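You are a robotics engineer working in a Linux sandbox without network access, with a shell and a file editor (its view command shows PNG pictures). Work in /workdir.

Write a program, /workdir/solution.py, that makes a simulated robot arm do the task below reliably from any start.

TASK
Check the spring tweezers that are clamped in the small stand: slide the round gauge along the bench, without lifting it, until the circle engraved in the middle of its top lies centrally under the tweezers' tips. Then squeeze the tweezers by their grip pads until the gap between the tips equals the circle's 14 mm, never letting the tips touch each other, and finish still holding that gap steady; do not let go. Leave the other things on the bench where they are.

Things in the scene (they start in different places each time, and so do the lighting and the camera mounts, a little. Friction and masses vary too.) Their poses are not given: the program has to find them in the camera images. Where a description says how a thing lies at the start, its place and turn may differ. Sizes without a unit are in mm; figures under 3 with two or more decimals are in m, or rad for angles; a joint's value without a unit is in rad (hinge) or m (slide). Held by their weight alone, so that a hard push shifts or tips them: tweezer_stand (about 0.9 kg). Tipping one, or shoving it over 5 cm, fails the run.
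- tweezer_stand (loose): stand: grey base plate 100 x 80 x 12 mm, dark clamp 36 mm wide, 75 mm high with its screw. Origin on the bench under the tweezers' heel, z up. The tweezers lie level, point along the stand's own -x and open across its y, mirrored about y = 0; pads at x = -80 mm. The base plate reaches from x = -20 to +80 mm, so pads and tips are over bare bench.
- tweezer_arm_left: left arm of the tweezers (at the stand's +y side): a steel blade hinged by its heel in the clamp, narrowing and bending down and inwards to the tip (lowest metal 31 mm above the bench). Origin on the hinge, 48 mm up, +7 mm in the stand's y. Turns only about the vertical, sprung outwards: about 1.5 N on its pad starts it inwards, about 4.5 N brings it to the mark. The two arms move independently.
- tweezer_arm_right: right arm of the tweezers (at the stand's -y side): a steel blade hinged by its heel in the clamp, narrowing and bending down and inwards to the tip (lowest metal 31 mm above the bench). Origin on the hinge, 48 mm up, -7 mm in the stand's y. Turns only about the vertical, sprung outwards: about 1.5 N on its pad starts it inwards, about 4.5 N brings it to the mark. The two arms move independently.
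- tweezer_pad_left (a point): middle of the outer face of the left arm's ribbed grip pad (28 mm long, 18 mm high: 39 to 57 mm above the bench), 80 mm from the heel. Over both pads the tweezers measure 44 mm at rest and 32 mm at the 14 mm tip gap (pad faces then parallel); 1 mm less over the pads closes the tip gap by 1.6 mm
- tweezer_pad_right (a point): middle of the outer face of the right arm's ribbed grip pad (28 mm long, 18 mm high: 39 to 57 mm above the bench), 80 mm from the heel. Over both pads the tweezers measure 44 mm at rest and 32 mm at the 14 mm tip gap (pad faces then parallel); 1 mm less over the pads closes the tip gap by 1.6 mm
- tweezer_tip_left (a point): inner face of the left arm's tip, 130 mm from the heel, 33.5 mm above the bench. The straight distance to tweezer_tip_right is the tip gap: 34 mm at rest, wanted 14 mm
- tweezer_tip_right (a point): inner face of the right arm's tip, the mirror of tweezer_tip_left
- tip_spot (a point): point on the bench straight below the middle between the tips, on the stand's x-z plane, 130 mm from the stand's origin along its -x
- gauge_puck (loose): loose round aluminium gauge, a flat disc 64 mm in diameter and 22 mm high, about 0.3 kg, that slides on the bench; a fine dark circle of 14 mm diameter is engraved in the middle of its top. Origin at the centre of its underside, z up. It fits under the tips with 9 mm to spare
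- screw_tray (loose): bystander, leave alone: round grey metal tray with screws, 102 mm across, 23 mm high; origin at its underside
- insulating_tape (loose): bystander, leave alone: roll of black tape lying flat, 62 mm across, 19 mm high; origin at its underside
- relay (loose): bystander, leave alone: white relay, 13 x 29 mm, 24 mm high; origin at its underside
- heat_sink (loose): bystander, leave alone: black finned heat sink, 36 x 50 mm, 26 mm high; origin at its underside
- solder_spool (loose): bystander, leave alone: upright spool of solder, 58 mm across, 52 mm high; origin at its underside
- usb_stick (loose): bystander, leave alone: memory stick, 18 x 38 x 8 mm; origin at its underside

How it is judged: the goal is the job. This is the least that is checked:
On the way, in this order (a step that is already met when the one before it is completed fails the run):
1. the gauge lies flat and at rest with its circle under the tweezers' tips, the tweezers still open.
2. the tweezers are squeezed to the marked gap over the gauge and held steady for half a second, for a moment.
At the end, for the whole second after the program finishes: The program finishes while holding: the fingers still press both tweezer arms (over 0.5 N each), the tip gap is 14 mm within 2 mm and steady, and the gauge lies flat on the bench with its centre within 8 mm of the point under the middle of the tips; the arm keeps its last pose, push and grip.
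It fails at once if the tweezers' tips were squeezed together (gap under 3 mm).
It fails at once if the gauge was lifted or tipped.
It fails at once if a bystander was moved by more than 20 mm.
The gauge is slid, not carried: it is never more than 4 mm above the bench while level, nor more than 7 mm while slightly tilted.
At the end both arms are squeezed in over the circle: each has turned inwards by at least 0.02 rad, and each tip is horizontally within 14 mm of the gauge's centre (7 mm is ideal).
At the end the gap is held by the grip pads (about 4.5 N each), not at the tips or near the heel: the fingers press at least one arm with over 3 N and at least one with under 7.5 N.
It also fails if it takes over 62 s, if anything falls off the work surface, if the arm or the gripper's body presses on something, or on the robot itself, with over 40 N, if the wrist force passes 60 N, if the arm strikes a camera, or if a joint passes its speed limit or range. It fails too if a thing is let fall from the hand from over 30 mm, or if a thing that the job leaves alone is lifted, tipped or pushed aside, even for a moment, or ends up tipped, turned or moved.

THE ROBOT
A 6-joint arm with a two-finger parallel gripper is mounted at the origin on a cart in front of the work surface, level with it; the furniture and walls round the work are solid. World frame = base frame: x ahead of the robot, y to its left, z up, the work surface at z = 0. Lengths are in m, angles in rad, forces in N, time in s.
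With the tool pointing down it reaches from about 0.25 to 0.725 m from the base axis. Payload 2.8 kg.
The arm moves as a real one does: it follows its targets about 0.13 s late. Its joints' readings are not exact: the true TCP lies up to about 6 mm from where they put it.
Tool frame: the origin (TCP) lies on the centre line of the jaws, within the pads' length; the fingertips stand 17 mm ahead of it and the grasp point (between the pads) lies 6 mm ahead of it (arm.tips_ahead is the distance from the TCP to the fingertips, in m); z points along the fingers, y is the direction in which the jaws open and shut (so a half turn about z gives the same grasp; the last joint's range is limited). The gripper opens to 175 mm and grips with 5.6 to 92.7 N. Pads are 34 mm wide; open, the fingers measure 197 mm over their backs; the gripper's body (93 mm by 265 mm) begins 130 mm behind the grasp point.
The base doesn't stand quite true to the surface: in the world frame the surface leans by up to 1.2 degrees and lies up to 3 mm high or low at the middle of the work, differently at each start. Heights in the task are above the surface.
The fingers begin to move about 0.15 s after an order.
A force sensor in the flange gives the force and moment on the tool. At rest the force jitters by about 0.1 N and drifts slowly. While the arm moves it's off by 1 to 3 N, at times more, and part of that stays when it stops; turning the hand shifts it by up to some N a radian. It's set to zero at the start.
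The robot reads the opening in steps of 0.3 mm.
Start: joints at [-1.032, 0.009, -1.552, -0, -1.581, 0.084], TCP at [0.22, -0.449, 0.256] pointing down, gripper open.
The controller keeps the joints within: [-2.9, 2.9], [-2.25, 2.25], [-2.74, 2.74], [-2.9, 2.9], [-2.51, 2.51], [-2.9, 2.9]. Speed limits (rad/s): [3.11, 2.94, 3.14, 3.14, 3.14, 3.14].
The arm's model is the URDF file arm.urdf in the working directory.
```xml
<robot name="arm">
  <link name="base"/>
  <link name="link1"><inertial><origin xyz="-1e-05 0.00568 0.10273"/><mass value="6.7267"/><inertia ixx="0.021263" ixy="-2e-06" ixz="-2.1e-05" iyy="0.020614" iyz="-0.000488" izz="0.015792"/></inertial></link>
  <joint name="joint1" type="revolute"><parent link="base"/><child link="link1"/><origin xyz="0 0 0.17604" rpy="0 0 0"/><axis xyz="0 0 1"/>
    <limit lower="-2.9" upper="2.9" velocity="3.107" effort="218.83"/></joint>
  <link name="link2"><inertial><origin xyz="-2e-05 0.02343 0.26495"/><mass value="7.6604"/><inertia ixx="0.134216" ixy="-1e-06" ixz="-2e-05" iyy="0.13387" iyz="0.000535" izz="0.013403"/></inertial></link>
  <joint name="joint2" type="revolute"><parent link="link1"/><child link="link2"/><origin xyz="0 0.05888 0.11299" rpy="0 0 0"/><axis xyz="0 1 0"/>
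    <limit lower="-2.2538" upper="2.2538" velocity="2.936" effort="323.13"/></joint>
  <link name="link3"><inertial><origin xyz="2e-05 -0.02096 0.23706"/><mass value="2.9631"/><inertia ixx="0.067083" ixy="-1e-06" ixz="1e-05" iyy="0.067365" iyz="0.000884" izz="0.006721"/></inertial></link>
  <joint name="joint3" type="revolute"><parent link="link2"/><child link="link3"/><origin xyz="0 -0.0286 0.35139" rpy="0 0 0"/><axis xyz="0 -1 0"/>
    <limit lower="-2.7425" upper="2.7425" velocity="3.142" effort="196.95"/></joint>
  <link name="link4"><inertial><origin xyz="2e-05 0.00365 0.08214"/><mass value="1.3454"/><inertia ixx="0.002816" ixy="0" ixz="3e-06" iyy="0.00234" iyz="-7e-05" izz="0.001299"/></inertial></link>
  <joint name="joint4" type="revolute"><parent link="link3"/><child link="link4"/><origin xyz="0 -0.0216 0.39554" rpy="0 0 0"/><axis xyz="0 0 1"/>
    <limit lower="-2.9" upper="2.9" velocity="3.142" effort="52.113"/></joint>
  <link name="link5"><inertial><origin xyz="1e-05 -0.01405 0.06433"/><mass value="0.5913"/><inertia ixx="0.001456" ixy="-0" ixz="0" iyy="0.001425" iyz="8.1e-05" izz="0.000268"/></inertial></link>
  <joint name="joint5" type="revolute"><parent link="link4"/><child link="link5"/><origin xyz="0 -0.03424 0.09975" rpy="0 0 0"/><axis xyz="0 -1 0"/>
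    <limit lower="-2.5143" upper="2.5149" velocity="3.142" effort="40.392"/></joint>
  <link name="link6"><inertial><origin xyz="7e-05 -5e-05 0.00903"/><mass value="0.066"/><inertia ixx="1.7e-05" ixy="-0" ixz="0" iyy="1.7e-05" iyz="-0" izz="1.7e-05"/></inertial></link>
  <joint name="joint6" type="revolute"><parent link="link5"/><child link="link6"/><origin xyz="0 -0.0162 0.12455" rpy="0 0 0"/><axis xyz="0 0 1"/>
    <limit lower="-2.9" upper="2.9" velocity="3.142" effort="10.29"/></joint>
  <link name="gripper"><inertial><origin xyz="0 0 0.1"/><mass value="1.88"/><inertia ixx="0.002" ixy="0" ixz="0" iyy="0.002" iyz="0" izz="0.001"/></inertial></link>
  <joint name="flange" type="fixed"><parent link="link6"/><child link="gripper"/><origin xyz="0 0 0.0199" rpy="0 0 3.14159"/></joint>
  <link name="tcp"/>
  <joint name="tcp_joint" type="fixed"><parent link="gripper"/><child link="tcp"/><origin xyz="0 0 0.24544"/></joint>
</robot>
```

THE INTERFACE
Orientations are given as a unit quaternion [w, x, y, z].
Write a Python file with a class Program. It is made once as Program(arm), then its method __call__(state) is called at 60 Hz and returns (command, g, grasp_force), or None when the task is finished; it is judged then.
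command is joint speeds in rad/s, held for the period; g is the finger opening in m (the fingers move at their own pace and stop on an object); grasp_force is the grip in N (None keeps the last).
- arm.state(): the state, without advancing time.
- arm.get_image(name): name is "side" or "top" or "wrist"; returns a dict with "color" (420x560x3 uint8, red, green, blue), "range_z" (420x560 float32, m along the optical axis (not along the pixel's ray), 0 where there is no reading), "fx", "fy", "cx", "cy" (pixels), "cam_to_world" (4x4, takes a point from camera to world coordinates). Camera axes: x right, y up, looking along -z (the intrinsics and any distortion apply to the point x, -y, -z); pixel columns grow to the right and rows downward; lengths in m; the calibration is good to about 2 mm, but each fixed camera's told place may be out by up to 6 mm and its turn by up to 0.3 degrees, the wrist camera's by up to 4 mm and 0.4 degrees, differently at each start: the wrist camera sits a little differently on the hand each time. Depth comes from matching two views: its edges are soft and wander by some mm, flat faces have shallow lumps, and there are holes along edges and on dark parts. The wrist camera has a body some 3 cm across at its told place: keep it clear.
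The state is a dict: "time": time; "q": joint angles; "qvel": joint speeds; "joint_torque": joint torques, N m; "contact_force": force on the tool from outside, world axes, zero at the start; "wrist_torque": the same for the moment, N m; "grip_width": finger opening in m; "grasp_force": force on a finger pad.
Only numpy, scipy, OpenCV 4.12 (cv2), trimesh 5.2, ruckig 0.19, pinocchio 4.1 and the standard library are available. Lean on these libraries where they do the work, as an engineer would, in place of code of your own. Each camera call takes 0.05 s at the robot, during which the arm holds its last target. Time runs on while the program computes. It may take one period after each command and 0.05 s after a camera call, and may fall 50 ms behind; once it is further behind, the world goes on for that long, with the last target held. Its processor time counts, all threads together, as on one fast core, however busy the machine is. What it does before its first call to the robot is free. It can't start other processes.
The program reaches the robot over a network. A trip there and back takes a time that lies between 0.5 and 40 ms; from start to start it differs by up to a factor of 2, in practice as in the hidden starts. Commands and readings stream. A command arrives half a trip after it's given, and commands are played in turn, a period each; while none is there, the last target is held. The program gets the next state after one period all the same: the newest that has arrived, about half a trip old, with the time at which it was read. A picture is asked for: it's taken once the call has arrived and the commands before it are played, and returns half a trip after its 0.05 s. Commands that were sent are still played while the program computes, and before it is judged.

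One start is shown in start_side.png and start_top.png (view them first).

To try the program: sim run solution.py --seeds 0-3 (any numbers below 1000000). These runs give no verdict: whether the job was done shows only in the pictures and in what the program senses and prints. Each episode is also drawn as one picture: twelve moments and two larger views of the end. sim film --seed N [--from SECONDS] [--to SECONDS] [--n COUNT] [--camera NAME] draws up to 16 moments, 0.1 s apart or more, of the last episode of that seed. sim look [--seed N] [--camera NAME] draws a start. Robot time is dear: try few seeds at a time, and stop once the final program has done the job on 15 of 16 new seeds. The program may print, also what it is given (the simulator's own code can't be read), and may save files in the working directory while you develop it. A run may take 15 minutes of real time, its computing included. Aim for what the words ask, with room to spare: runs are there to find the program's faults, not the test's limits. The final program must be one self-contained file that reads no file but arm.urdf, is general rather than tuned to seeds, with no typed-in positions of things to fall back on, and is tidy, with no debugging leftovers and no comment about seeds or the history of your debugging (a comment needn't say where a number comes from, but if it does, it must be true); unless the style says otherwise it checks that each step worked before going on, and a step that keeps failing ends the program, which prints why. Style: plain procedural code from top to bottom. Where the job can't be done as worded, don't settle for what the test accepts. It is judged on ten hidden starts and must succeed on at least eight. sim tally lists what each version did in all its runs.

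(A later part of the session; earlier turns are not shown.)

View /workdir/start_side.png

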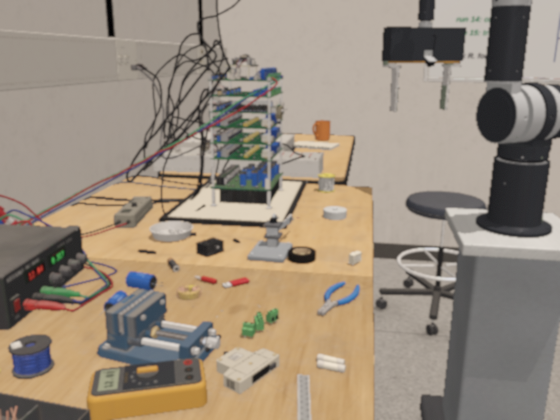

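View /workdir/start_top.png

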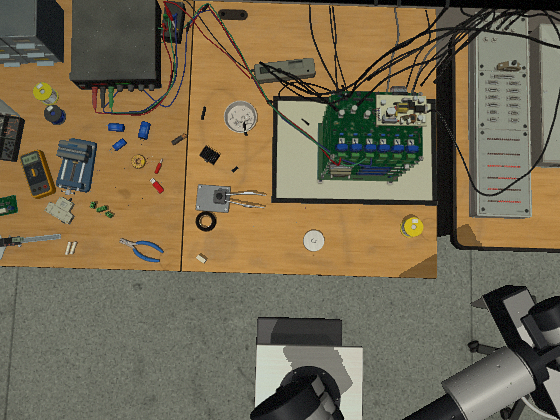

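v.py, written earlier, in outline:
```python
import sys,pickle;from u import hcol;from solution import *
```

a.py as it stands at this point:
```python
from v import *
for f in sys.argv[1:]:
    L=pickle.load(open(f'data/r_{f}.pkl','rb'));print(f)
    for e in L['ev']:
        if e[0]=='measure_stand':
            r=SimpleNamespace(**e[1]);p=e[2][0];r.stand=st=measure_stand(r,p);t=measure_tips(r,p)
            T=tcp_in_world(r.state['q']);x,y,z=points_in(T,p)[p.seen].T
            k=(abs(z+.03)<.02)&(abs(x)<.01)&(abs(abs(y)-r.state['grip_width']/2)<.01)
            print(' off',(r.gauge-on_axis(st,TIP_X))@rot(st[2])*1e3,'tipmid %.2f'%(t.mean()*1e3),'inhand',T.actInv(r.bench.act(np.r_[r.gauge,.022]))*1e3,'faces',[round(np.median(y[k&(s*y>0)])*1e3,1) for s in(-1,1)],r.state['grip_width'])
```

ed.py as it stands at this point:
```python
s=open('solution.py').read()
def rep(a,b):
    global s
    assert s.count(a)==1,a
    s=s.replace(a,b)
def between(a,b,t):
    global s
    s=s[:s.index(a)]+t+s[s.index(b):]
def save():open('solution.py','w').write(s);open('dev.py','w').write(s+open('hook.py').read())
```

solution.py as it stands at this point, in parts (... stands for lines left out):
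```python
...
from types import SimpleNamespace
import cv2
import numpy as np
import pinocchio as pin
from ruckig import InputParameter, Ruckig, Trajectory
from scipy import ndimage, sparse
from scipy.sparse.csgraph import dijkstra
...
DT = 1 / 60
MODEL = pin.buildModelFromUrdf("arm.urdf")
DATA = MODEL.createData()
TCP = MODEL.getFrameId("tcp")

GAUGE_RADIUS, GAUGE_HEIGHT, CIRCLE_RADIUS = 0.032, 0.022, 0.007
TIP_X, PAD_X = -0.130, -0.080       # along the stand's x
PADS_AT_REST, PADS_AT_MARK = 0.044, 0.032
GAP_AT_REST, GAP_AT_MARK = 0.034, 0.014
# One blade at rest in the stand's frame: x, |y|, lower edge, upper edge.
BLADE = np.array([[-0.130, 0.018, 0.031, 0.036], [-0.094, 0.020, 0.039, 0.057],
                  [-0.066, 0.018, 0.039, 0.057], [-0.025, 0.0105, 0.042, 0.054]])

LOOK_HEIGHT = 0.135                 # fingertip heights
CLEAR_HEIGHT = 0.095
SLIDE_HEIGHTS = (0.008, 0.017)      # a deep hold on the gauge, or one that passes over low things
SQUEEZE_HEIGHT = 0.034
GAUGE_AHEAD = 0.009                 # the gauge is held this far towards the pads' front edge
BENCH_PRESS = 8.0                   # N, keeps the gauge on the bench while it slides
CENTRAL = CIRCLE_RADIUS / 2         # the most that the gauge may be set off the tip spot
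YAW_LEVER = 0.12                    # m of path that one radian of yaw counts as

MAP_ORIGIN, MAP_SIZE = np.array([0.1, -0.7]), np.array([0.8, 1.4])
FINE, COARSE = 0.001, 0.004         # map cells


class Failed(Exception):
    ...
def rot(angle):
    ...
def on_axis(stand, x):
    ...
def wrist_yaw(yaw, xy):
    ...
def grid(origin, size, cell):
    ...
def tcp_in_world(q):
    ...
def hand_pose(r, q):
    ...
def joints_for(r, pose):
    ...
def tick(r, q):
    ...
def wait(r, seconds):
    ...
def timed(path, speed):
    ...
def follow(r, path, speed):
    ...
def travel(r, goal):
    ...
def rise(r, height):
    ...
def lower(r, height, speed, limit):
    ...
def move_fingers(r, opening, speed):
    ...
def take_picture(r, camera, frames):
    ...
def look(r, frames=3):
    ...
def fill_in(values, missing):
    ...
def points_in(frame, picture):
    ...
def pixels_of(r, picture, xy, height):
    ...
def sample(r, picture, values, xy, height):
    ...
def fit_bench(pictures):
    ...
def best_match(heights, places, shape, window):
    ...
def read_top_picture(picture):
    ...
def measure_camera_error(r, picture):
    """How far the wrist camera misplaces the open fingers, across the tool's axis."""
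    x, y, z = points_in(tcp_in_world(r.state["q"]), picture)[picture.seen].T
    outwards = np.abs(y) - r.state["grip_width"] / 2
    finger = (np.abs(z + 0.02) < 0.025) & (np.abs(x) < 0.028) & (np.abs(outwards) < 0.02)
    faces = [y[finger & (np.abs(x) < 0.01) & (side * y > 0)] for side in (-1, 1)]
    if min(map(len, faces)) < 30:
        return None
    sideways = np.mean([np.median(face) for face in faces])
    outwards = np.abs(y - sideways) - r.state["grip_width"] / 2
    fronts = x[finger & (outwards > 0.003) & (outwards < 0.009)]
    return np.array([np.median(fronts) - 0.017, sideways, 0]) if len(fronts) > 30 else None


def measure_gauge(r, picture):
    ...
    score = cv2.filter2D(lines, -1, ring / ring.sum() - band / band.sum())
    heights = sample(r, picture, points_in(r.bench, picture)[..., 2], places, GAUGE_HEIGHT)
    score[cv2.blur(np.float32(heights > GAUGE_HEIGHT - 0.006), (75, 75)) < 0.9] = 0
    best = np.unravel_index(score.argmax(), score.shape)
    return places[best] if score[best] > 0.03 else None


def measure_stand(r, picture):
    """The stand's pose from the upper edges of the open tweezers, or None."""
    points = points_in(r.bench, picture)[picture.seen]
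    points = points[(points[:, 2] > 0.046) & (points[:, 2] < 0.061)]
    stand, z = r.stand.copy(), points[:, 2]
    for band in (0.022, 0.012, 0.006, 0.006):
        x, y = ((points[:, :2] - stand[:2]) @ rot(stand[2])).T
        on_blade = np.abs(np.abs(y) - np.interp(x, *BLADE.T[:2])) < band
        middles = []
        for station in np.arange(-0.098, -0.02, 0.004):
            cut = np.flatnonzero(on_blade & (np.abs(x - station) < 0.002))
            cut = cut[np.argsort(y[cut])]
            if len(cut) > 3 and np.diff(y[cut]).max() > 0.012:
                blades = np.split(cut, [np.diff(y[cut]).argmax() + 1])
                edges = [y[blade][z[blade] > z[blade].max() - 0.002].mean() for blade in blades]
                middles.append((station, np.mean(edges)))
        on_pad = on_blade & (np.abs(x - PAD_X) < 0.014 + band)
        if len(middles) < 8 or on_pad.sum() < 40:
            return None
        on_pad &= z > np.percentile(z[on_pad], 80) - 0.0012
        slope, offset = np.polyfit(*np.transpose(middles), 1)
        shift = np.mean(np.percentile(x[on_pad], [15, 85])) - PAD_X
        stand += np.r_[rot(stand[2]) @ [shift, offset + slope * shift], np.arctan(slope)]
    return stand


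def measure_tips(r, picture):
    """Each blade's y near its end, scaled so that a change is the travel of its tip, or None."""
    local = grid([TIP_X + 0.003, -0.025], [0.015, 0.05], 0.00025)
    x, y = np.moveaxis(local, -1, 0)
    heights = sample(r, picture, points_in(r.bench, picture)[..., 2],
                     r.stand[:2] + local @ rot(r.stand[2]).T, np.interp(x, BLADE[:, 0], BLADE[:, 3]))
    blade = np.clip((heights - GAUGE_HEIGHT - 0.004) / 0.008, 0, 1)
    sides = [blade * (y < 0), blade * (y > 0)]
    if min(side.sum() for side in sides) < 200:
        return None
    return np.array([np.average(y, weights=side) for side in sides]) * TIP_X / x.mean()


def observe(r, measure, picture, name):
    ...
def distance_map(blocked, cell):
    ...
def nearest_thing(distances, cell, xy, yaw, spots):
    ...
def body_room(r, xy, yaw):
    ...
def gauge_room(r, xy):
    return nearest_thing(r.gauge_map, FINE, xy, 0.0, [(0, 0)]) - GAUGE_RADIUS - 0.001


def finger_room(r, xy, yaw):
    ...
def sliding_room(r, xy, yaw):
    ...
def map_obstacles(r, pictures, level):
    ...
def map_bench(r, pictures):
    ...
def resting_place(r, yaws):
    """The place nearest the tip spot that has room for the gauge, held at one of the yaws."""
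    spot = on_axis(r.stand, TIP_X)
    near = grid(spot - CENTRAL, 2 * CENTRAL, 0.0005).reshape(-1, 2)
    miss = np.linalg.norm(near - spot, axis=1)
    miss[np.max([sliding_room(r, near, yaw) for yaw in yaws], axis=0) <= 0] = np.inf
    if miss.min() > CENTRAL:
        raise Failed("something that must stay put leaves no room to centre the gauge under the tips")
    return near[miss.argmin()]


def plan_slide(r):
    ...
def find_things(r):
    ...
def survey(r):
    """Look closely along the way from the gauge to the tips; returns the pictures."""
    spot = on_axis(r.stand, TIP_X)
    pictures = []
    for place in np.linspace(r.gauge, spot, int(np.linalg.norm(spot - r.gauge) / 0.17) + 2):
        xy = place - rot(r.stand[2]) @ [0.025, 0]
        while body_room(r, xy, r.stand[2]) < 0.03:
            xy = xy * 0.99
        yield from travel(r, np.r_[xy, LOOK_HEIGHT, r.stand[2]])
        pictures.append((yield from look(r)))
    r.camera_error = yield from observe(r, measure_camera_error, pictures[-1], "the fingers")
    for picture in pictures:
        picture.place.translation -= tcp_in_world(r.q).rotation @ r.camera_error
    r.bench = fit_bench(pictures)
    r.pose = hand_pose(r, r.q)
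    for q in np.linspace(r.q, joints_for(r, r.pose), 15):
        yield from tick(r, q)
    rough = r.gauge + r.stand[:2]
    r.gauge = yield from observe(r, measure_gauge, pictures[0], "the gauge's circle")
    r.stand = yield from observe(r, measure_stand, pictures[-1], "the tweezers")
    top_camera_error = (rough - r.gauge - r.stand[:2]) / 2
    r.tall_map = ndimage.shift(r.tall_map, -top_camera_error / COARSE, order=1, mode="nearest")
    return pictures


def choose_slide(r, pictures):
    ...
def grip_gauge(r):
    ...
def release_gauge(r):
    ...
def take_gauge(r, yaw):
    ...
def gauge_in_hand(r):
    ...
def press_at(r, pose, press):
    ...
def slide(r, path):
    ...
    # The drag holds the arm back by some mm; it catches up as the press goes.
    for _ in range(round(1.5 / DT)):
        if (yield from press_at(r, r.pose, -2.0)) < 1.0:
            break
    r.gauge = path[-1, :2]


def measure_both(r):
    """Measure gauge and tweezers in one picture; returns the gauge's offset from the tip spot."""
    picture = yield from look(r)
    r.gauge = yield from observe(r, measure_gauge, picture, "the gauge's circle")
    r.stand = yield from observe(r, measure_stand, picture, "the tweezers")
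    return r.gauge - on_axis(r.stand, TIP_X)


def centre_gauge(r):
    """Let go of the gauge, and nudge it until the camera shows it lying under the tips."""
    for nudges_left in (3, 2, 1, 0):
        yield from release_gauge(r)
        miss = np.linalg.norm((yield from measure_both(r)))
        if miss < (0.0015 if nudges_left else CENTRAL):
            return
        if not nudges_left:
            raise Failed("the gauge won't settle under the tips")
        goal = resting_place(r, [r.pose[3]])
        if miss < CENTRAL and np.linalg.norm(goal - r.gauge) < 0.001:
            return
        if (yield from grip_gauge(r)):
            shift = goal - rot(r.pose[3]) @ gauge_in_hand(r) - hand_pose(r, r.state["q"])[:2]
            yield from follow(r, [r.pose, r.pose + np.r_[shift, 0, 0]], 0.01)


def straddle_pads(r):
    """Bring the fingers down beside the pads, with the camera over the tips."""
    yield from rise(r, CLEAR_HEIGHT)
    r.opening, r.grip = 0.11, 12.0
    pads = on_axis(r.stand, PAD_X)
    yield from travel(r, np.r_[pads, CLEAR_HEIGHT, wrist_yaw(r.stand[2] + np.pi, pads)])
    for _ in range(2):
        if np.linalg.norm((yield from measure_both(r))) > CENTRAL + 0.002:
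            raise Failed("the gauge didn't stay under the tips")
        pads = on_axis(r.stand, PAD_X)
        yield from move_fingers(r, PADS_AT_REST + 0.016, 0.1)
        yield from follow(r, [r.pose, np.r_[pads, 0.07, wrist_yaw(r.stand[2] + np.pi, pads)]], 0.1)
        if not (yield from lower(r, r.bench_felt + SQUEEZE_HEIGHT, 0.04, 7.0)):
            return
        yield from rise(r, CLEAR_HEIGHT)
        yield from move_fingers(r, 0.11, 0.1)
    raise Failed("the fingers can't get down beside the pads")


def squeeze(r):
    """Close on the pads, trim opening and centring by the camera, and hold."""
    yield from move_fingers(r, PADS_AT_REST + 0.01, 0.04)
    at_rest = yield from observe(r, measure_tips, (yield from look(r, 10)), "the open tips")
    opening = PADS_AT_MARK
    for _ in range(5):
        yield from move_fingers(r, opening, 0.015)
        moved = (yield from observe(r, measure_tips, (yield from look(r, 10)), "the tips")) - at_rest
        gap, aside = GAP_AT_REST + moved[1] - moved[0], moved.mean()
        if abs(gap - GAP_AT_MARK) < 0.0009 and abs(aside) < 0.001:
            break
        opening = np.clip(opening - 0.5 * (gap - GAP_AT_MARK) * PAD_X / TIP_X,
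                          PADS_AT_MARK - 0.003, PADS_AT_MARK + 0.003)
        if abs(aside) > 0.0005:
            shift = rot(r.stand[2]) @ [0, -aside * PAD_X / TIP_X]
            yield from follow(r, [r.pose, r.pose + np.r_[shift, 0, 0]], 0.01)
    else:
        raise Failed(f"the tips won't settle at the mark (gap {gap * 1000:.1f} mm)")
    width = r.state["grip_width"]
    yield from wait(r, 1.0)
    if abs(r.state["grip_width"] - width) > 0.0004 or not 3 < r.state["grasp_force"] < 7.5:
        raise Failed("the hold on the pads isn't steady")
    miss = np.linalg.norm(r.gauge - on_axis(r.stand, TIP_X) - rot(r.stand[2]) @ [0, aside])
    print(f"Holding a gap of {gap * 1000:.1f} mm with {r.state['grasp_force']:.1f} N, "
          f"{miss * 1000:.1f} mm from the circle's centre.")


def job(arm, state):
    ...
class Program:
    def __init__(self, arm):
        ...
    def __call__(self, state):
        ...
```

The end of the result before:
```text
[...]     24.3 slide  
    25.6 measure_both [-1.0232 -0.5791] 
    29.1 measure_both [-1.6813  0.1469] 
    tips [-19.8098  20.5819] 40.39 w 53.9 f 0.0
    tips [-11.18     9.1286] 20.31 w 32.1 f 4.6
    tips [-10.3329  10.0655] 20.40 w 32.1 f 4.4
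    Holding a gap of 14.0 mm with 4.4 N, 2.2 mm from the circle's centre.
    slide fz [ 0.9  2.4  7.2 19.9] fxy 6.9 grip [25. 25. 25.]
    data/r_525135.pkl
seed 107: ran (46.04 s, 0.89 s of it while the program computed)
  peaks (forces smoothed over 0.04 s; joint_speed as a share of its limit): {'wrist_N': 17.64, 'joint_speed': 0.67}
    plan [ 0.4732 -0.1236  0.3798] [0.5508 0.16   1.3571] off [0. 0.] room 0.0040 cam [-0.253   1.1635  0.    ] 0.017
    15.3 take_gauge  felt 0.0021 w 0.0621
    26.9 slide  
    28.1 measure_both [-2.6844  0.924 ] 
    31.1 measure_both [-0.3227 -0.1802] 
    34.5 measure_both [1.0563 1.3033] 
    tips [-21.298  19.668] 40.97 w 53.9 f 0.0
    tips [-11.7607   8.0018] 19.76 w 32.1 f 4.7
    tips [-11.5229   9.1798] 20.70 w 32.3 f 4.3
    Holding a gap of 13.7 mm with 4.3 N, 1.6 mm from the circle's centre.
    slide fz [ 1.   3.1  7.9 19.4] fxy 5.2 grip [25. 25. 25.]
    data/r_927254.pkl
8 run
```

```bash
cd /workdir; cat > b.py <<'E'
from v import *
out=[]
for f in sys.argv[1:]:
    L=pickle.load(open(f'data/r_{f}.pkl','rb'))
    out.append(np.hstack([mapimg(L)[:420],L['ims'][-1]['color'][...,::-1]]))
    e=[e for e in L['ev'] if e[0]=='map_bench'][0];r=SimpleNamespace(**e[1]);map_bench(r,*e[2])
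    spot=on_axis(r.stand,TIP_X);near=grid(spot-.05,.1,.0005).reshape(-1,2);m=np.linalg.norm(near-spot,axis=1)
    print(f,gauge_room(r,spot)+.001,m[gauge_room(r,near)>-.001].min())
cv2.imwrite('pics/m.png',np.vstack(out))
E
python b.py 110448 927254 525135; python -c "
import cv2,glob,numpy as np
a=[cv2.imread(sorted(glob.glob(f'pics/film_*_{s}.png'))[-1])[740:1010,200:500] for s in range(100,108)]
cv2.imwrite('pics/m2.png',cv2.resize(np.vstack([np.hstack(a[:4]),np.hstack(a[4:])]),None,fx=1.5,fy=1.5))"
```

View /workdir/pics/m.png

View /workdir/pics/m2.png

```text
110448 -0.0048413686 0.0044999999999999485
927254 0.0057753175 0.0
525135 0.076279595 2.7755575615628914e-17
```

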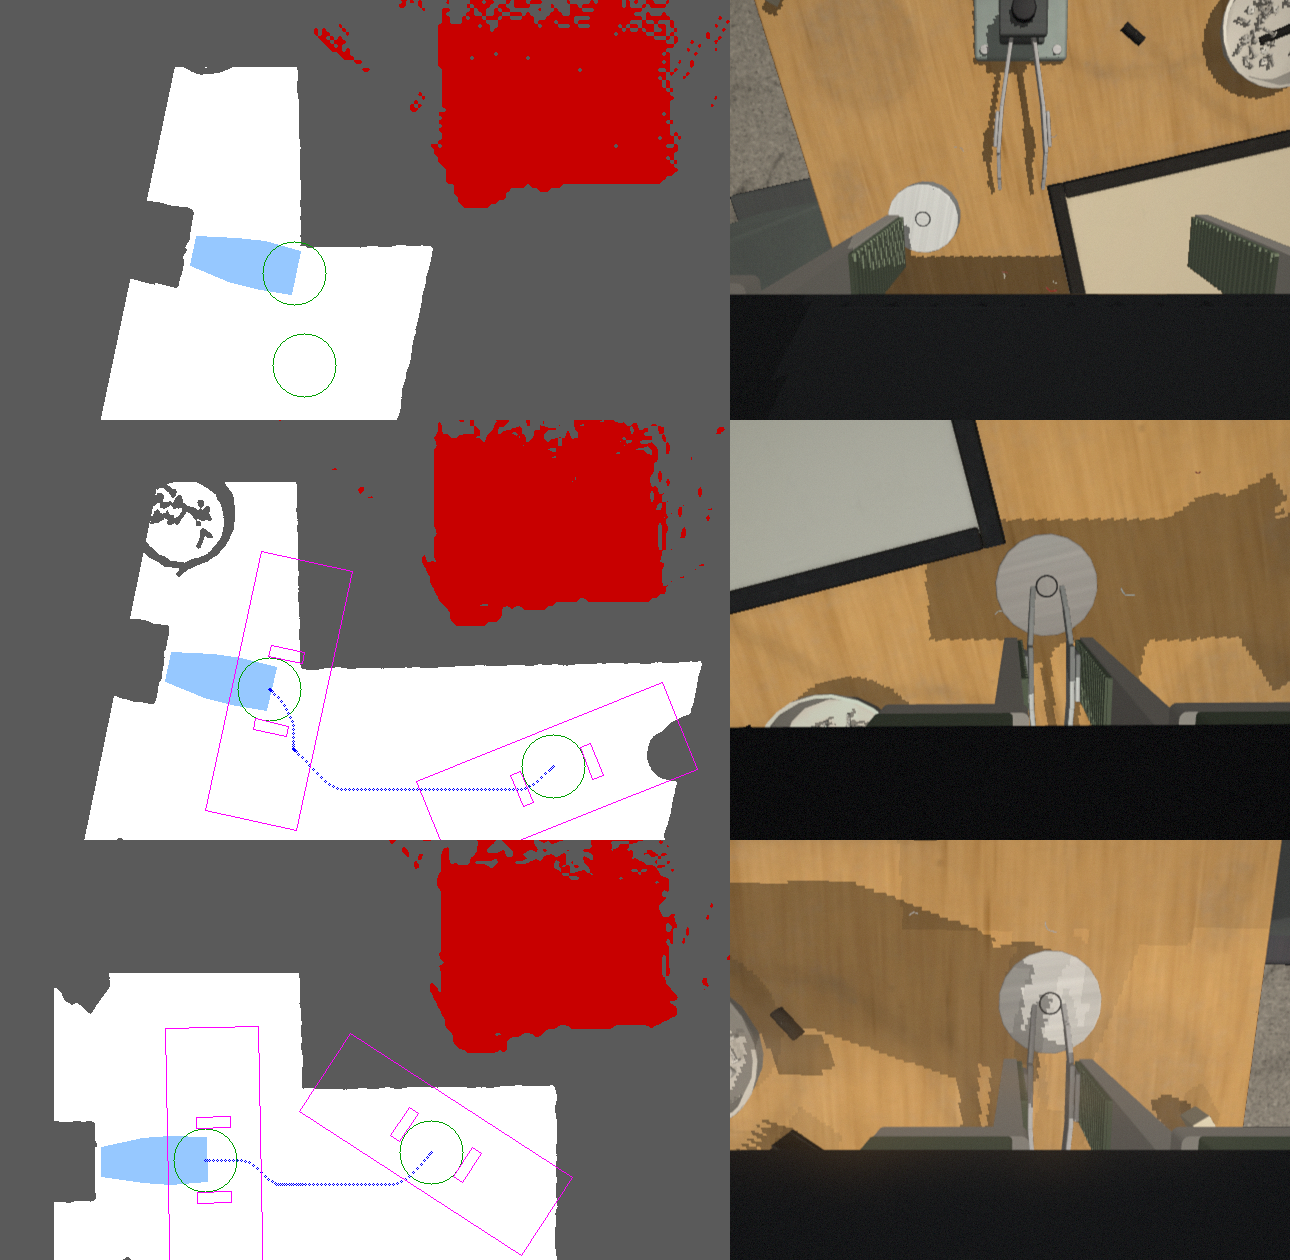

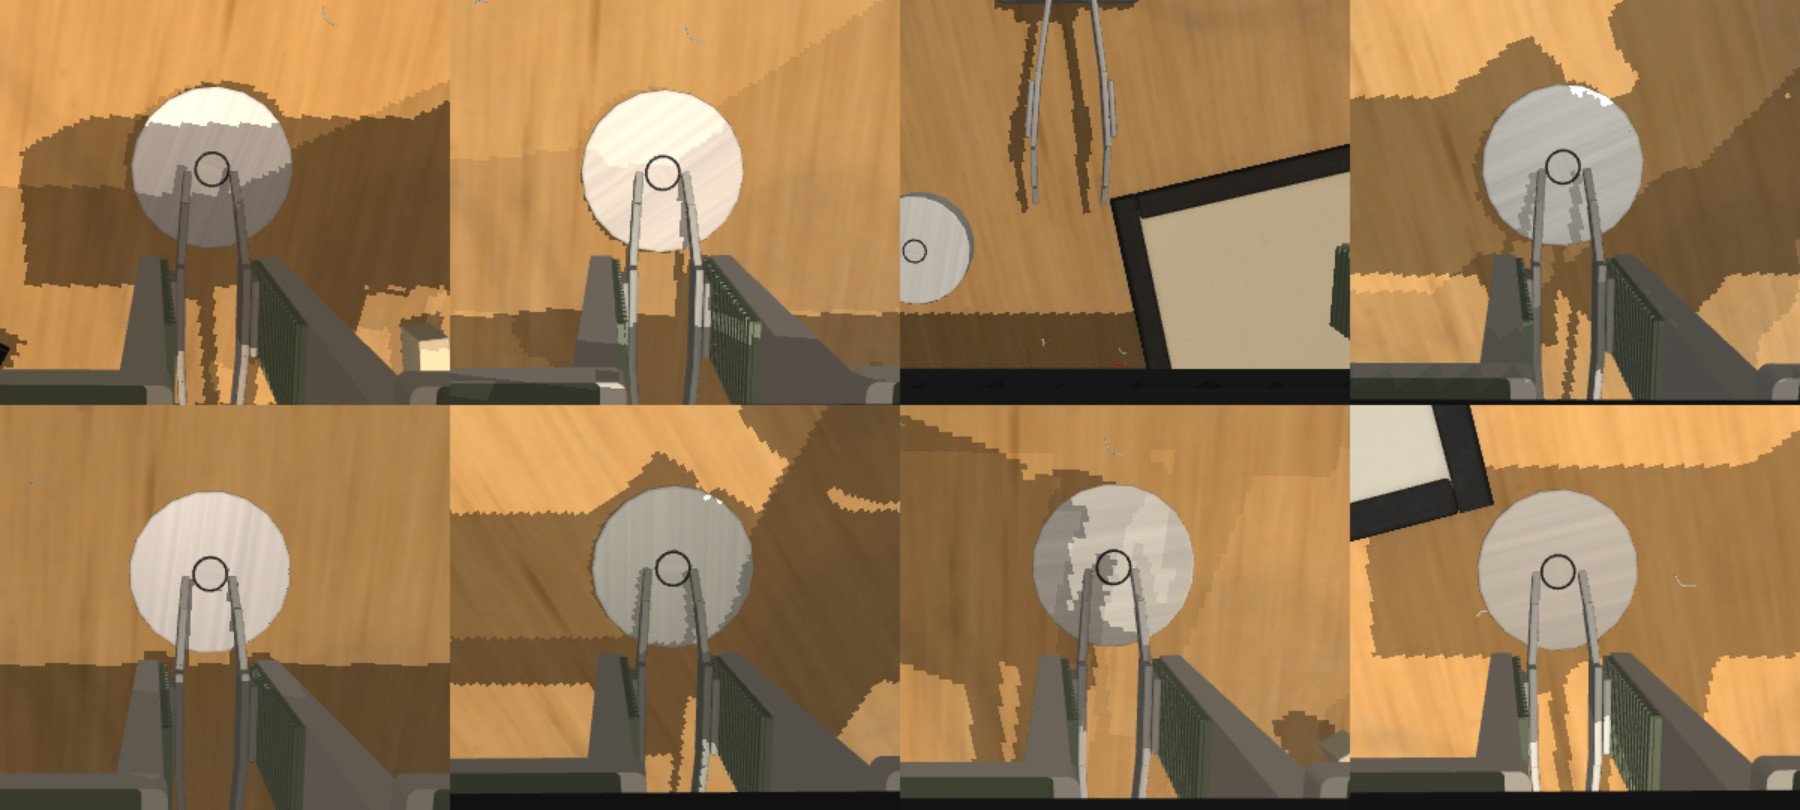

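```bash
cd /workdir; cat > tilt.py <<'E'
_pa=press_at;N=[0]
def tilt(r,tag):
    p=take_picture(r,'wrist',1);h=hand_pose(r,r.state['q']);P=points_in(r.bench,p)[p.seen]
    old=r.gauge;r.gauge=h[:2]+rot(h[3])@[.009,0];g=measure_gauge(r,p);r.gauge=old
    if g is None:return
    L=(P[:,:2]-g)@rot(h[3]);d=np.linalg.norm(L,axis=1);A=np.c_[L,np.ones(len(L))]
    def pl(k):
        c=np.array([0,0,np.median(P[k,2])])
        for t in(.004,.002,.0015):j=k&(abs(A@c-P[:,2])<t);c=np.linalg.lstsq(A[j],P[j,2],rcond=None)[0]
        return c
    c=pl(d<.026)-pl((d>.04)&(d<.12)&(abs(P[:,2])<.005))
    x,y,z=points_in(tcp_in_world(r.state['q']),p)[p.seen].T;k=(abs(z+.03)<.02)&(abs(x)<.01)&(abs(abs(y)-r.state['grip_width']/2)<.01)
    print(tag,'tilt deg',np.degrees(c[:2]).round(1),'top %.1f'%(c[2]*1e3),'inhand',((g-h[:2])@rot(h[3])*1e3).round(1),'faces %.1f %.1f'%tuple(np.median(y[k&(s*y>0)])*1e3 for s in(-1,1)),'lag',((h-r.pose)[:2]*1e3).round(1))
def press_at(r,pose,press):
    N[0]+=1
    if N[0]%90==1:yield from wait(r,.3);tilt(r,press)
    return (yield from _pa(r,pose,press))
_rg=release_gauge
def release_gauge(r):
    yield from wait(r,.3);tilt(r,'pre');yield from _rg(r);tilt(r,'post');yield from measure_both(r);print(on_axis(r.stand,TIP_X));raise Failed('probe')
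E
cat solution.py tilt.py > probe.py; sim run probe.py --seeds 107,104
```

```text
seed 107: ran (32.38 s, 0.59 s of it while the program computed)
  peaks (forces smoothed over 0.04 s; joint_speed as a share of its limit): {'wrist_N': 17.73, 'joint_speed': 0.27}
  printed:
    8.0 tilt deg [14.9 -0.8] top 191.4 inhand [8.8 0.5] faces -31.2 31.0 lag [ 0.1 -0.2]
    8.0 tilt deg [-29.7  -0.2] top 207.9 inhand [8.8 0.5] faces -31.0 30.8 lag [ 2.8 -1.5]
    8.0 tilt deg [-2.7 -0.2] top 197.8 inhand [8.8 0.5] faces -31.1 30.6 lag [ 1.6 -1.9]
    8.0 tilt deg [-16.1  -0.1] top 202.8 inhand [8.8 0.5] faces -31.3 31.0 lag [ 1.2 -1.1]
    8.0 tilt deg [ 2.1 -0.1] top 195.4 inhand [8.8 0.5] faces -31.0 30.8 lag [-0.3 -0.6]
    8.0 tilt deg [-16.2  -0.2] top 202.8 inhand [8.9 0.6] faces -31.1 30.9 lag [1.1 0.2]
    8.0 tilt deg [17.1  0.6] top 190.1 inhand [8.9 0.4] faces -31.0 30.9 lag [0.4 2.7]
    -2.0 tilt deg [-9.7 -0.5] top 200.6 inhand [8.9 0.4] faces -31.2 31.0 lag [1.3 0.3]
    pre tilt deg [1.8 0.2] top 196.8 inhand [8.9 0.4] faces -31.0 30.9 lag [0.  0.1]
    post tilt deg [-35.    1.5] top 209.5 inhand [8.9 0.4] faces -34.0 33.8 lag [0.  0.1]
    [0.55337182 0.15934246]
    Stopped: probe.
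seed 104: ran (30.88 s, 0.48 s of it while the program computed)
  peaks (forces smoothed over 0.04 s; joint_speed as a share of its limit): {'wrist_N': 21.73, 'joint_speed': 0.41}
  printed:
    8.0 tilt deg [-19.9   1.2] top 188.5 inhand [8.5 0.1] faces -31.3 31.2 lag [0.1 0.1]
    8.0 tilt deg [33.1  0.9] top 167.3 inhand [8.5 0.1] faces -31.3 31.2 lag [ 1.1 -1.5]
    8.0 tilt deg [-21.3   1.7] top 188.7 inhand [8.5 0.1] faces -31.3 31.1 lag [ 2.1 -2.1]
    8.0 tilt deg [19.7  0. ] top 173.2 inhand [8.5 0.1] faces -31.3 31.1 lag [ 0.4 -0. ]
    8.0 tilt deg [23.9 -0.6] top 172.3 inhand [8.6 0.2] faces -31.2 31.1 lag [1.8 0.1]
    8.0 tilt deg [15.8 -0.3] top 175.7 inhand [8.6 0. ] faces -31.3 31.0 lag [0.2 0.1]
    -2.0 tilt deg [-5.1 -0.2] top 182.7 inhand [8.6 0. ] faces -31.2 31.1 lag [0.7 0.2]
    pre tilt deg [ 6.9 -0.8] top 178.4 inhand [8.6 0. ] faces -31.3 31.1 lag [-0.8 -0.2]
    post tilt deg [ 7.1 -0.2] top 179.6 inhand [8.6 0. ] faces -33.6 33.4 lag [-0.3  0.1]
    [0.51576391 0.20348535]
    Stopped: probe.
seed 104 drawn, picture: /workdir/pics/film_33_104.png
seed 107 drawn, picture: /workdir/pics/film_33_107.png
2 run
```

```bash
cd /workdir; sed -i 's/P=points_in(r.bench,p)\[p.seen\]$/&;P=P[P[:,2]<.04]/' tilt.py; cat solution.py tilt.py > probe.py; sim run probe.py --seeds 107 | cut -c1-70
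cat > a.py <<'E'
from v import *
out=[]
for f in sys.argv[1:]:
    L=pickle.load(open(f'data/r_{f}.pkl','rb'));print(f);g=[]
    E=[e for e in L['ev'] if e[0]=='measure_stand'];s0=E[0][3]
    for e in E:print(' ',e[3],on_axis(e[3],TIP_X),e[1]['pose'])
    for e in (E[0],E[1],E[-1]):
        r=SimpleNamespace(**e[1]);p=e[2][0];pl=s0[:2]+grid(np.array([-.2,-.08]),[.22,.16],.0003)@rot(s0[2]).T
        g.append(np.uint8(np.clip(sample(r,p,points_in(r.bench,p)[...,2],pl,.012)/.014,0,1)*255))
    out.append(np.dstack(g))
cv2.imwrite('pics/m.png',np.hstack(out))
E
python a.py 927254 124406 960796
```

View /workdir/pics/m.png

```text
seed 107: ran (32.91 s, 0.8 s of it while the program computed)
  peaks (forces smoothed over 0.04 s; joint_speed as a share of its li
  printed:
    8.0 tilt deg [-0.  -0.1] top 22.0 inhand [8.8 0.5] faces -31.2 30.
    8.0 tilt deg [ 0.1 -0. ] top 22.1 inhand [8.8 0.5] faces -31.4 30.
    8.0 tilt deg [0. 0.] top 22.1 inhand [8.8 0.5] faces -31.3 30.9 la
    8.0 tilt deg [-0.1  0. ] top 22.1 inhand [8.8 0.5] faces -31.1 30.
    8.0 tilt deg [-0.   0.1] top 22.1 inhand [8.8 0.5] faces -31.2 30.
    8.0 tilt deg [0.  0.1] top 22.1 inhand [8.9 0.6] faces -31.1 30.8 
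    8.0 tilt deg [0.  0.1] top 22.1 inhand [8.8 0.4] faces -31.3 30.8 
    -2.0 tilt deg [0. 0.] top 22.1 inhand [8.9 0.4] faces -31.1 30.9 l
    pre tilt deg [0.1 0.2] top 22.2 inhand [8.9 0.4] faces -31.4 30.9 
    post tilt deg [0.1 0. ] top 22.1 inhand [8.8 0.8] faces -33.8 33.9
    [0.55320565 0.15920035]
    Stopped: probe.
seed 107 drawn, picture: /workdir/pics/film_34_107.png
1 run
927254
  [0.5783 0.2871 1.3571] [0.5508 0.16  ] [0.5531 0.128  0.141  1.3614]
  [0.5785 0.2866 1.3741] [0.5531 0.1591] [0.5489 0.1513 0.0192 1.3571]
  [0.5788 0.2868 1.372 ] [0.5531 0.1594] [0.5513 0.1504 0.0192 1.3571]
  [0.5814 0.2823 1.347 ] [0.5525 0.1555] [ 0.563   0.2084  0.095  -1.7696]
124406
  [0.6432 0.2959 1.5203] [0.6366 0.166 ] [0.5727 0.126  0.1384 1.5708]
  [0.6444 0.2961 1.5285] [0.6389 0.1662] [0.6362 0.1572 0.0179 1.5203]
  [0.6445 0.2957 1.5278] [0.6389 0.1659] [0.6362 0.1572 0.0179 1.5203]
  [0.6444 0.2959 1.5283] [0.6389 0.166 ] [0.6362 0.1572 0.0179 1.5203]
  [0.6444 0.2961 1.5281] [0.6389 0.1662] [0.6362 0.1572 0.0179 1.5203]
  [0.6453 0.2931 1.5297] [0.64   0.1633] [ 0.641   0.2161  0.095  -1.6135]
960796
  [0.5074 0.3331 1.6321] [0.5154 0.2033] [0.5178 0.1833 0.136  1.6754]
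  [0.5075 0.3332 1.6347] [0.5158 0.2034] [0.5159 0.1942 0.007  1.6321]
  [0.5083 0.3304 1.6334] [0.5165 0.2007] [ 0.5126  0.2533  0.095  -1.5069]
```

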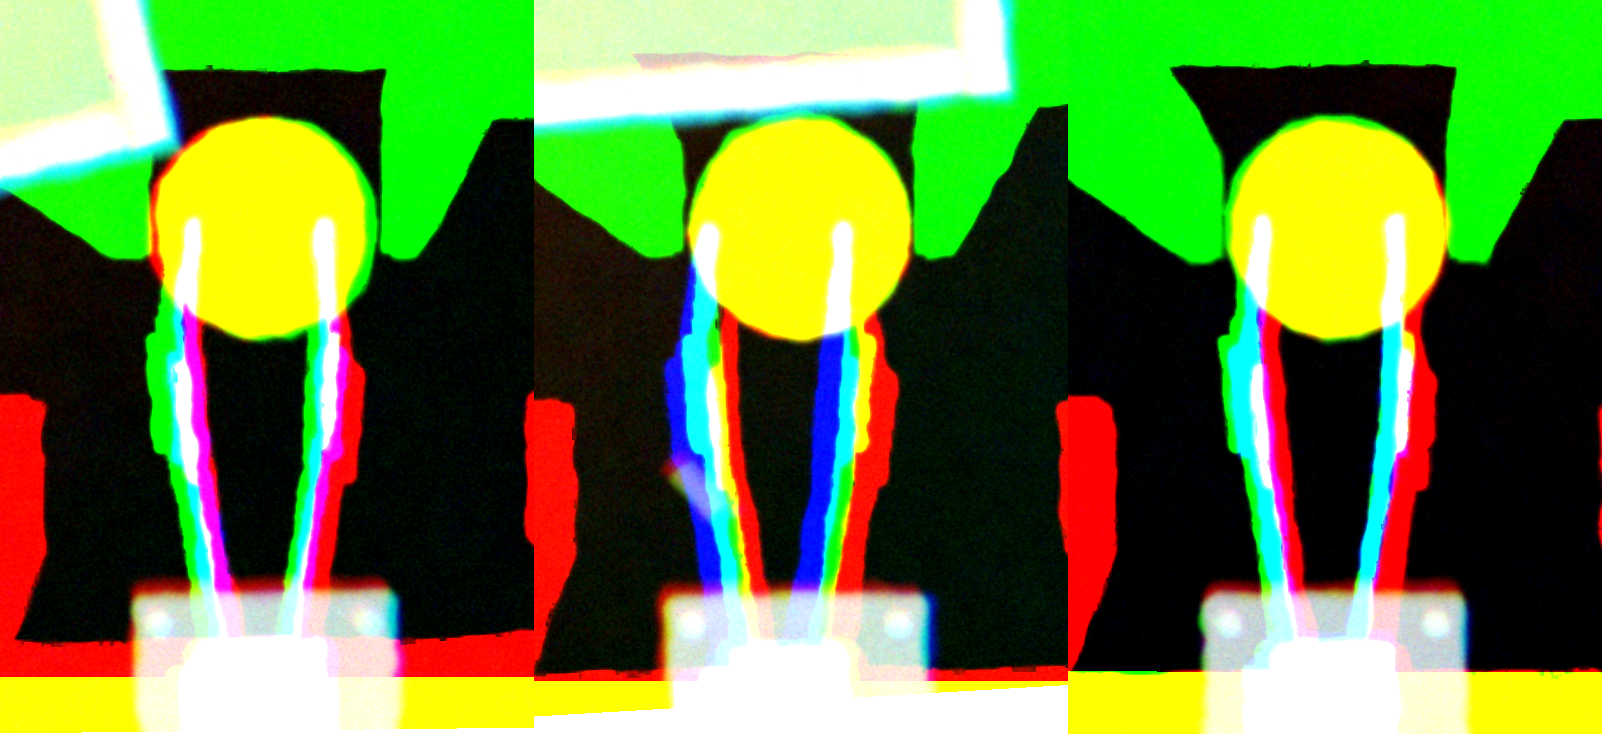

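```bash
cd /workdir; python - <<'E'
from ed import *
rep("np.median(fronts) - 0.017","np.median(fronts) - FINGER_FRONT")
rep('''CENTRAL = CIRCLE_RADIUS / 2         # the most that the gauge may be set off the tip spot
''','''FINGER_FRONT = 0.0155               # tool x at which the depth picture shows the fingers' front
CENTRAL = CIRCLE_RADIUS / 2         # further than this from the tip spot is reported as off centre
''')
rep('''    near = grid(spot - CENTRAL, 2 * CENTRAL, 0.0005)''','''    near = grid(spot - CIRCLE_RADIUS, 2 * CIRCLE_RADIUS, 0.00025)''')
rep("if miss.min() > CENTRAL:","if miss.min() > CIRCLE_RADIUS:")
rep("leaves no room to centre the gauge under the tips","leaves no room for the gauge under the tips")
rep("- GAUGE_RADIUS - 0.001","- GAUGE_RADIUS")
between('def measure_both','def straddle_pads','''def measure_both(r):
    """Measure gauge and tweezers in one picture; returns the gauge's offset from the tip spot."""
    picture = yield from look(r, 6)
    r.gauge = yield from observe(r, measure_gauge, picture, "the gauge's circle")
    r.stand = yield from observe(r, measure_stand, picture, "the tweezers")
    tips = yield from observe(r, measure_tips, picture, "the open tips")
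    # Turn the fitted axis about the blades' middle so that it runs between the tips as seen.
    middle, yaw = on_axis(r.stand, TIP_X / 2), r.stand[2] + tips.mean() / (TIP_X / 2)
    r.stand = np.r_[middle - rot(yaw) @ [TIP_X / 2, 0], yaw]
    return r.gauge - on_axis(r.stand, TIP_X)


def centre_gauge(r):
    """Let go of the gauge, and nudge it until it lies as near under the tips as there is room for."""
    for nudges_left in (2, 1, 0):
        yield from release_gauge(r)
        miss = np.linalg.norm((yield from measure_both(r)))
        if miss < 0.0015 or (miss < CENTRAL and not nudges_left):
            return
        goal = resting_place(r, [r.pose[3]])
        if miss < np.linalg.norm(goal - on_axis(r.stand, TIP_X)) + (0.0005 if nudges_left else 0.0015):
            return
        if nudges_left and (yield from grip_gauge(r)):
            shift = goal - rot(r.pose[3]) @ gauge_in_hand(r) - hand_pose(r, r.state["q"])[:2]
            yield from follow(r, [r.pose, r.pose + np.r_[shift, 0, 0]], 0.01)
    raise Failed("the gauge won't settle under the tips")


''')
rep("> CENTRAL + 0.002:","> CIRCLE_RADIUS + 0.002:")
rep('''    opening = PADS_AT_MARK
''','''    # The tips are aimed at the circle, but only by a little: a lopsided squeeze would turn the stand.
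    along, across = (r.gauge - on_axis(r.stand, TIP_X)) @ rot(r.stand[2]) - [0, at_rest.mean()]
    opening, aim = PADS_AT_MARK, np.clip(across, -0.001, 0.001)
''')
rep("moved[0], moved.mean()","moved[0], moved.mean() - aim")
rep('''    miss = np.linalg.norm(r.gauge - on_axis(r.stand, TIP_X) - rot(r.stand[2]) @ [0, aside])
''','''    miss = np.hypot(along, across - moved.mean())
    if miss > CENTRAL:
        print("Not done as worded: the gauge could not be brought centrally under the tips.")
''')
save()
E
sim run dev.py --seeds 102,23,107,19,36 | grep -v -e drawn -e survey -e printed
```

```text
seed 102: ran (26.21 s, 0.48 s of it while the program computed)
  peaks (forces smoothed over 0.04 s; joint_speed as a share of its limit): {'wrist_N': 25.15, 'joint_speed': 0.35}
    plan [0.4544 0.124  0.8032] [0.5434 0.1365 0.8032] off [-3.25  2.5 ] room -0.0002 cam [2.5657 0.1138 0.    ] 0.017
    12.3 take_gauge  felt 0.0042 w 0.0623
    17.1 slide  
    tips [-20.3153  20.9781] 41.29 w 68.1 f 0.1
    18.4 measure_both [-6.196   2.2649] 
    tips [-20.2849  21.2337] 41.52 w 68.1 f 0.2
    21.4 measure_both [-6.6081  0.8404] 
    tips [-20.2341  21.0669] 41.30 w 68.1 f 0.7
    24.6 measure_both [-5.9878  2.058 ] 
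    Stopped: the gauge won't settle under the tips.
    slide fz [ 4.2  5.  11.1 21.9] fxy 14.7 grip [25. 25. 25.]
    data/r_110448.pkl
seed 23: ran (24.23 s, 0.68 s of it while the program computed)
  peaks (forces smoothed over 0.04 s; joint_speed as a share of its limit): {'wrist_N': 16.95, 'joint_speed': 0.39}
    plan [ 0.462  -0.0224  0.2092] [0.5392 0.1292 0.4884] off [-5.25  3.  ] room 0.0003 cam [-0.7616  0.9543  0.    ] 0.008
    14.3 take_gauge  felt -0.0031 w 0.0634
    21.3 slide  
    tips [-20.4788  20.2611] 40.74 w 68.1 f 0.0
    22.6 measure_both [-7.3739  2.0208] 
    Stopped: something that must stay put leaves no room for the gauge under the tips.
    slide fz [ 0.1  5.5  9.5 17.8] fxy 10.3 grip [25. 25. 25.]
    data/r_778255.pkl
seed 107: ran (46.73 s, 0.88 s of it while the program computed)
  peaks (forces smoothed over 0.04 s; joint_speed as a share of its limit): {'wrist_N': 17.9, 'joint_speed': 0.67}
    plan [ 0.4728 -0.1252  0.2357] [0.5501 0.1587 1.3528] off [0. 0.] room 0.0044 cam [1.2904 1.2026 0.    ] 0.017
    15.3 take_gauge  felt 0.0021 w 0.0623
    27.1 slide  
    tips [-20.0074  20.8145] 40.82 w 68.1 f 0.0
    28.4 measure_both [-2.875   0.9262] 
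    tips [-20.4509  20.9945] 41.45 w 68.1 f 0.0
    31.5 measure_both [-0.5818 -0.1428] 
    tips [-19.1272  21.315 ] 40.44 w 109.9 f 0.0
    35.0 measure_both [-0.4584  0.9091] 
    tips [-20.46    20.4608] 40.92 w 53.9 f 0.0
    tips [-11.1617   9.4561] 20.62 w 32.1 f 4.4
    tips [-10.6844  10.0866] 20.77 w 32.1 f 4.3
    Holding a gap of 13.9 mm with 4.3 N, 1.2 mm from the circle's centre.
    slide fz [ 0.8  3.   7.9 19.7] fxy 5.6 grip [25. 25. 25.]
    data/r_927254.pkl
seed 19: ran (8.73 s, 0.78 s of it while the program computed)
  peaks (forces smoothed over 0.04 s; joint_speed as a share of its limit): {'wrist_N': 1.59, 'joint_speed': 0.19}
    Stopped: there is no free way along the bench from the gauge to the tips.
    data/r_689573.pkl
seed 36: ran (10.16 s, 0.81 s of it while the program computed)
  peaks (forces smoothed over 0.04 s; joint_speed as a share of its limit): {'wrist_N': 1.71, 'joint_speed': 0.3}
    Stopped: something that must stay put leaves no room for the gauge under the tips.
    data/r_973645.pkl
5 run
```

```bash
cd /workdir; python - <<'E'
from ed import *
rep('''        stand += np.r_[rot(stand[2]) @ [shift, offset + slope * shift], np.arctan(slope)]
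    return stand
''','''        stand += np.r_[rot(stand[2]) @ [shift, offset + slope * shift], np.arctan(slope)]
    for _ in range(2):
        x, y, blade = blade_outline(r, picture, stand, 0.1)
        blade *= np.abs(np.abs(y) - np.interp(x, *BLADE.T[:2])) < 0.0065
        sides = np.array([blade * (y < 0), blade * (y > 0)])
        rows = np.all(sides.sum(axis=2) > 2, axis=0)
        if rows.sum() < 200:
            return None
        middles = np.mean((sides * y)[:, rows].sum(axis=2) / sides[:, rows].sum(axis=2), axis=0)
        slope, offset = np.polyfit(x[rows, 0], middles, 1)
        stand += np.r_[rot(stand[2]) @ [0, offset], np.arctan(slope)]
    return stand
''')
rep('''def measure_stand(r, picture):
    """The stand's pose from the upper edges of the open tweezers, or None."""''','''def blade_outline(r, picture, stand, length):
    """A grid (x, y) in the stand's frame, back from the tips, and how much of each cell is blade."""
    local = grid([TIP_X + 0.003, -0.026], [length, 0.052], 0.00025)
    x, y = np.moveaxis(local, -1, 0)
    heights = sample(r, picture, points_in(r.bench, picture)[..., 2], stand[:2] + local @ rot(stand[2]).T,
                     np.interp(x, BLADE[:, 0], BLADE[:, 2:].mean(axis=1)))
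    return x, y, np.clip((heights - GAUGE_HEIGHT - 0.004) / 0.008, 0, 1)


def measure_stand(r, picture):
    """The stand's pose from the open tweezers' pads and upper edges, then their outline, or None."""''')
between('''    local = grid([TIP_X + 0.003, -0.025]''','''    sides = [blade * (y < 0)''','''    x, y, blade = blade_outline(r, picture, r.stand, 0.015)
''')
between('''    tips = yield from observe(r, measure_tips, picture''','''    return r.gauge - on_axis''','')
rep("- GAUGE_RADIUS\n","- GAUGE_RADIUS - 0.0005\n")
rep("(miss < CENTRAL and not nudges_left)","(miss < CIRCLE_RADIUS and not nudges_left)")
rep("if miss < np.linalg.norm(goal - on_axis(r.stand, TIP_X)) + (0.0005 if nudges_left else 0.0015):","if miss < min(np.linalg.norm(goal - on_axis(r.stand, TIP_X)) + 0.001, CIRCLE_RADIUS):")
save()
E
cat > a.py <<'E'
from v import *
for f in sys.argv[1:]:
    L=pickle.load(open(f'data/r_{f}.pkl','rb'));print(f)
    E=[e for e in L['ev'] if e[0]=='measure_stand'];s0=None
    for e in E:
        r=SimpleNamespace(**e[1]);s=measure_stand(r,e[2][0]);s0=s if s0 is None else s0
        print('  dtip',((on_axis(s,TIP_X)-on_axis(s0,TIP_X))@rot(s0[2])*1e3).round(1),'dyaw %.3f'%(s[2]-s0[2]),'off',((r.gauge-on_axis(s,TIP_X))@rot(s0[2])*1e3).round(1),'z',r.pose[2].round(2))
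    T=[measure_tips(SimpleNamespace(**e[1]),e[2][0]) for e in L['ev'] if e[0]=='measure_tips' and e[1]['state']['grip_width']<.06]
    if T:print('  gaps',[round(34+float(np.diff(t-T[0])[0])*1e3,1) for t in T[1:]])
E
python a.py 927254 124406 960796 110448 778255 525135 76403 922712 551783
```

```text
927254
  dtip [0. 0.] dyaw 0.000 off [-293.6   20.2] z 0.14
  dtip [-0.5 -1.5] dyaw 0.003 off [0.3 3.8] z 0.02
  dtip [-0.2 -1.5] dyaw 0.002 off [-0.3  1.3] z 0.02
  dtip [-0.5 -2. ] dyaw -0.001 off [0.8 0.3] z 0.1
  gaps [13.2, 13.3]
124406
  dtip [0. 0.] dyaw 0.000 off [-87.1 142. ] z 0.14
  dtip [ 0.3 -1.4] dyaw 0.003 off [-0.7  3.3] z 0.02
  dtip [-0.1 -1.4] dyaw 0.002 off [-0.3  2.8] z 0.02
  dtip [ 0.1 -1.3] dyaw 0.002 off [-0.5  2.8] z 0.02
  dtip [ 0.2 -1.4] dyaw 0.002 off [-0.6  2.8] z 0.02
  dtip [-2.6 -1.5] dyaw 0.001 off [0.7 2.1] z 0.1
  gaps [13.6, 13.6]
960796
  dtip [0. 0.] dyaw 0.000 off [-256.    42.7] z 0.14
  dtip [ 0.1 -0.6] dyaw 0.004 off [-0.4  1.9] z 0.01
  dtip [-2.7 -0.1] dyaw -0.002 off [0.8 1.5] z 0.1
  gaps [13.4]
110448
  dtip [0. 0.] dyaw 0.000 off [-28.3  89.1] z 0.14
  dtip [0.2 1.3] dyaw -0.014 off [1.  6.3] z 0.02
  dtip [0.4 1.3] dyaw -0.014 off [-0.5  6.4] z 0.02
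  dtip [0.4 1.3] dyaw -0.014 off [0.8 5.8] z 0.02
778255
  dtip [0. 0.] dyaw 0.000 off [-168.6   23.4] z 0.13
  dtip [1.4 1. ] dyaw -0.004 off [-0.8  7.2] z 0.01
525135
  dtip [0. 0.] dyaw 0.000 off [-226.2   -3.9] z 0.14
  dtip [ 0.2 -1.6] dyaw 0.001 off [-0.6  1.7] z 0.01
  dtip [-2.2 -1.7] dyaw 0.001 off [0.2 1.1] z 0.1
  gaps [13.4, 13.5]
76403
  dtip [0. 0.] dyaw 0.000 off [-183.3 -133.4] z 0.13
  dtip [ 0.6 -0.5] dyaw -0.001 off [-0.6  1.3] z 0.01
  dtip [-2.5 -0.8] dyaw -0.004 off [0.8 0.5] z 0.1
  gaps [13.8]
922712
  dtip [0. 0.] dyaw 0.000 off [-306.4  172.3] z 0.14
  dtip [ 0.3 -0.8] dyaw 0.006 off [-0.6  2. ] z 0.01
  dtip [-2.2 -0.6] dyaw 0.003 off [-0.2  1.3] z 0.1
  gaps [13.9]
551783
  dtip [0. 0.] dyaw 0.000 off [-68.2  17.6] z 0.14
  dtip [ 0.6 -1.3] dyaw 0.005 off [-1.   1.9] z 0.01
  dtip [ 0.6 -1.3] dyaw 0.005 off [0.1 0.6] z 0.01
  dtip [-2.5 -1.5] dyaw 0.003 off [1.6 0.1] z 0.1
  gaps [13.3]
```

```bash
cd /workdir; python - <<'E'
from ed import *
rep("np.interp(x, BLADE[:, 0], BLADE[:, 2:].mean(axis=1)))","np.minimum(np.interp(x, BLADE[:, 0], BLADE[:, 3]), HINGE_HEIGHT))")
rep("PADS_AT_REST, PADS_AT_MARK = ","HINGE_HEIGHT = 0.048\nPADS_AT_REST, PADS_AT_MARK = ")
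rep("-0.026], [length, 0.052]","-0.028], [length, 0.056]")
rep('''    return x, y, np.clip((heights - GAUGE_HEIGHT - 0.004) / 0.008, 0, 1)
''','''    blade = np.clip((heights - GAUGE_HEIGHT - 0.004) / 0.008, 0, 1)
    return x, y, blade * (blade[:, :1] + blade[:, -1:] == 0)    # not the rows that a finger reaches into
''')
rep("rows.sum() < 200","rows.sum() < 120")
save()
E
python a.py 927254 960796 110448 778255 76403 922712 246869
```

```text
927254
  dtip [0. 0.] dyaw 0.000 off [-293.7   18.9] z 0.14
  dtip [-0.5 -1.4] dyaw 0.001 off [0.3 3.4] z 0.02
  dtip [-0.2 -1.3] dyaw -0.000 off [-0.3  0.8] z 0.02
  dtip [-0.5 -2.6] dyaw 0.006 off [0.8 0.6] z 0.1
  gaps [13.7, 13.9]
960796
  dtip [0. 0.] dyaw 0.000 off [-256.2   41. ] z 0.14
  dtip [ 0.1 -0.4] dyaw 0.002 off [-0.4  1.4] z 0.01
  dtip [-2.7 -0.8] dyaw 0.008 off [0.8 1.8] z 0.1
  gaps [14.0]
110448
  dtip [0. 0.] dyaw 0.000 off [-28.5  88.9] z 0.14
  dtip [0.2 0.9] dyaw -0.009 off [1.  6.5] z 0.02
  dtip [0.4 0.9] dyaw -0.008 off [-0.5  6.7] z 0.02
  dtip [0.4 0.7] dyaw -0.006 off [0.8 6.3] z 0.02
778255
  dtip [0. 0.] dyaw 0.000 off [-168.8   20.4] z 0.13
  dtip [ 1.4 -0.3] dyaw 0.013 off [-0.9  7.5] z 0.01
76403
  dtip [0. 0.] dyaw 0.000 off [-182.7 -134.5] z 0.13
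  dtip [ 0.6 -0.2] dyaw -0.005 off [-0.6  0.6] z 0.01
  dtip [-2.5 -1.5] dyaw 0.006 off [0.8 0.9] z 0.1
  gaps [14.2]
922712
  dtip [0. 0.] dyaw 0.000 off [-307.1  170.8] z 0.14
  dtip [ 0.3 -0.6] dyaw 0.003 off [-0.6  1.5] z 0.01
  dtip [-2.2 -1.2] dyaw 0.011 off [-0.2  1.6] z 0.1
  gaps [14.4]
246869
  dtip [0. 0.] dyaw 0.000 off [-133.6  -43.9] z 0.14
  dtip [ 0.2 -0.4] dyaw 0.004 off [ 1.7 12.7] z 0.01
  dtip [ 0.4 -0.5] dyaw 0.006 off [1.4 8.3] z 0.01
```

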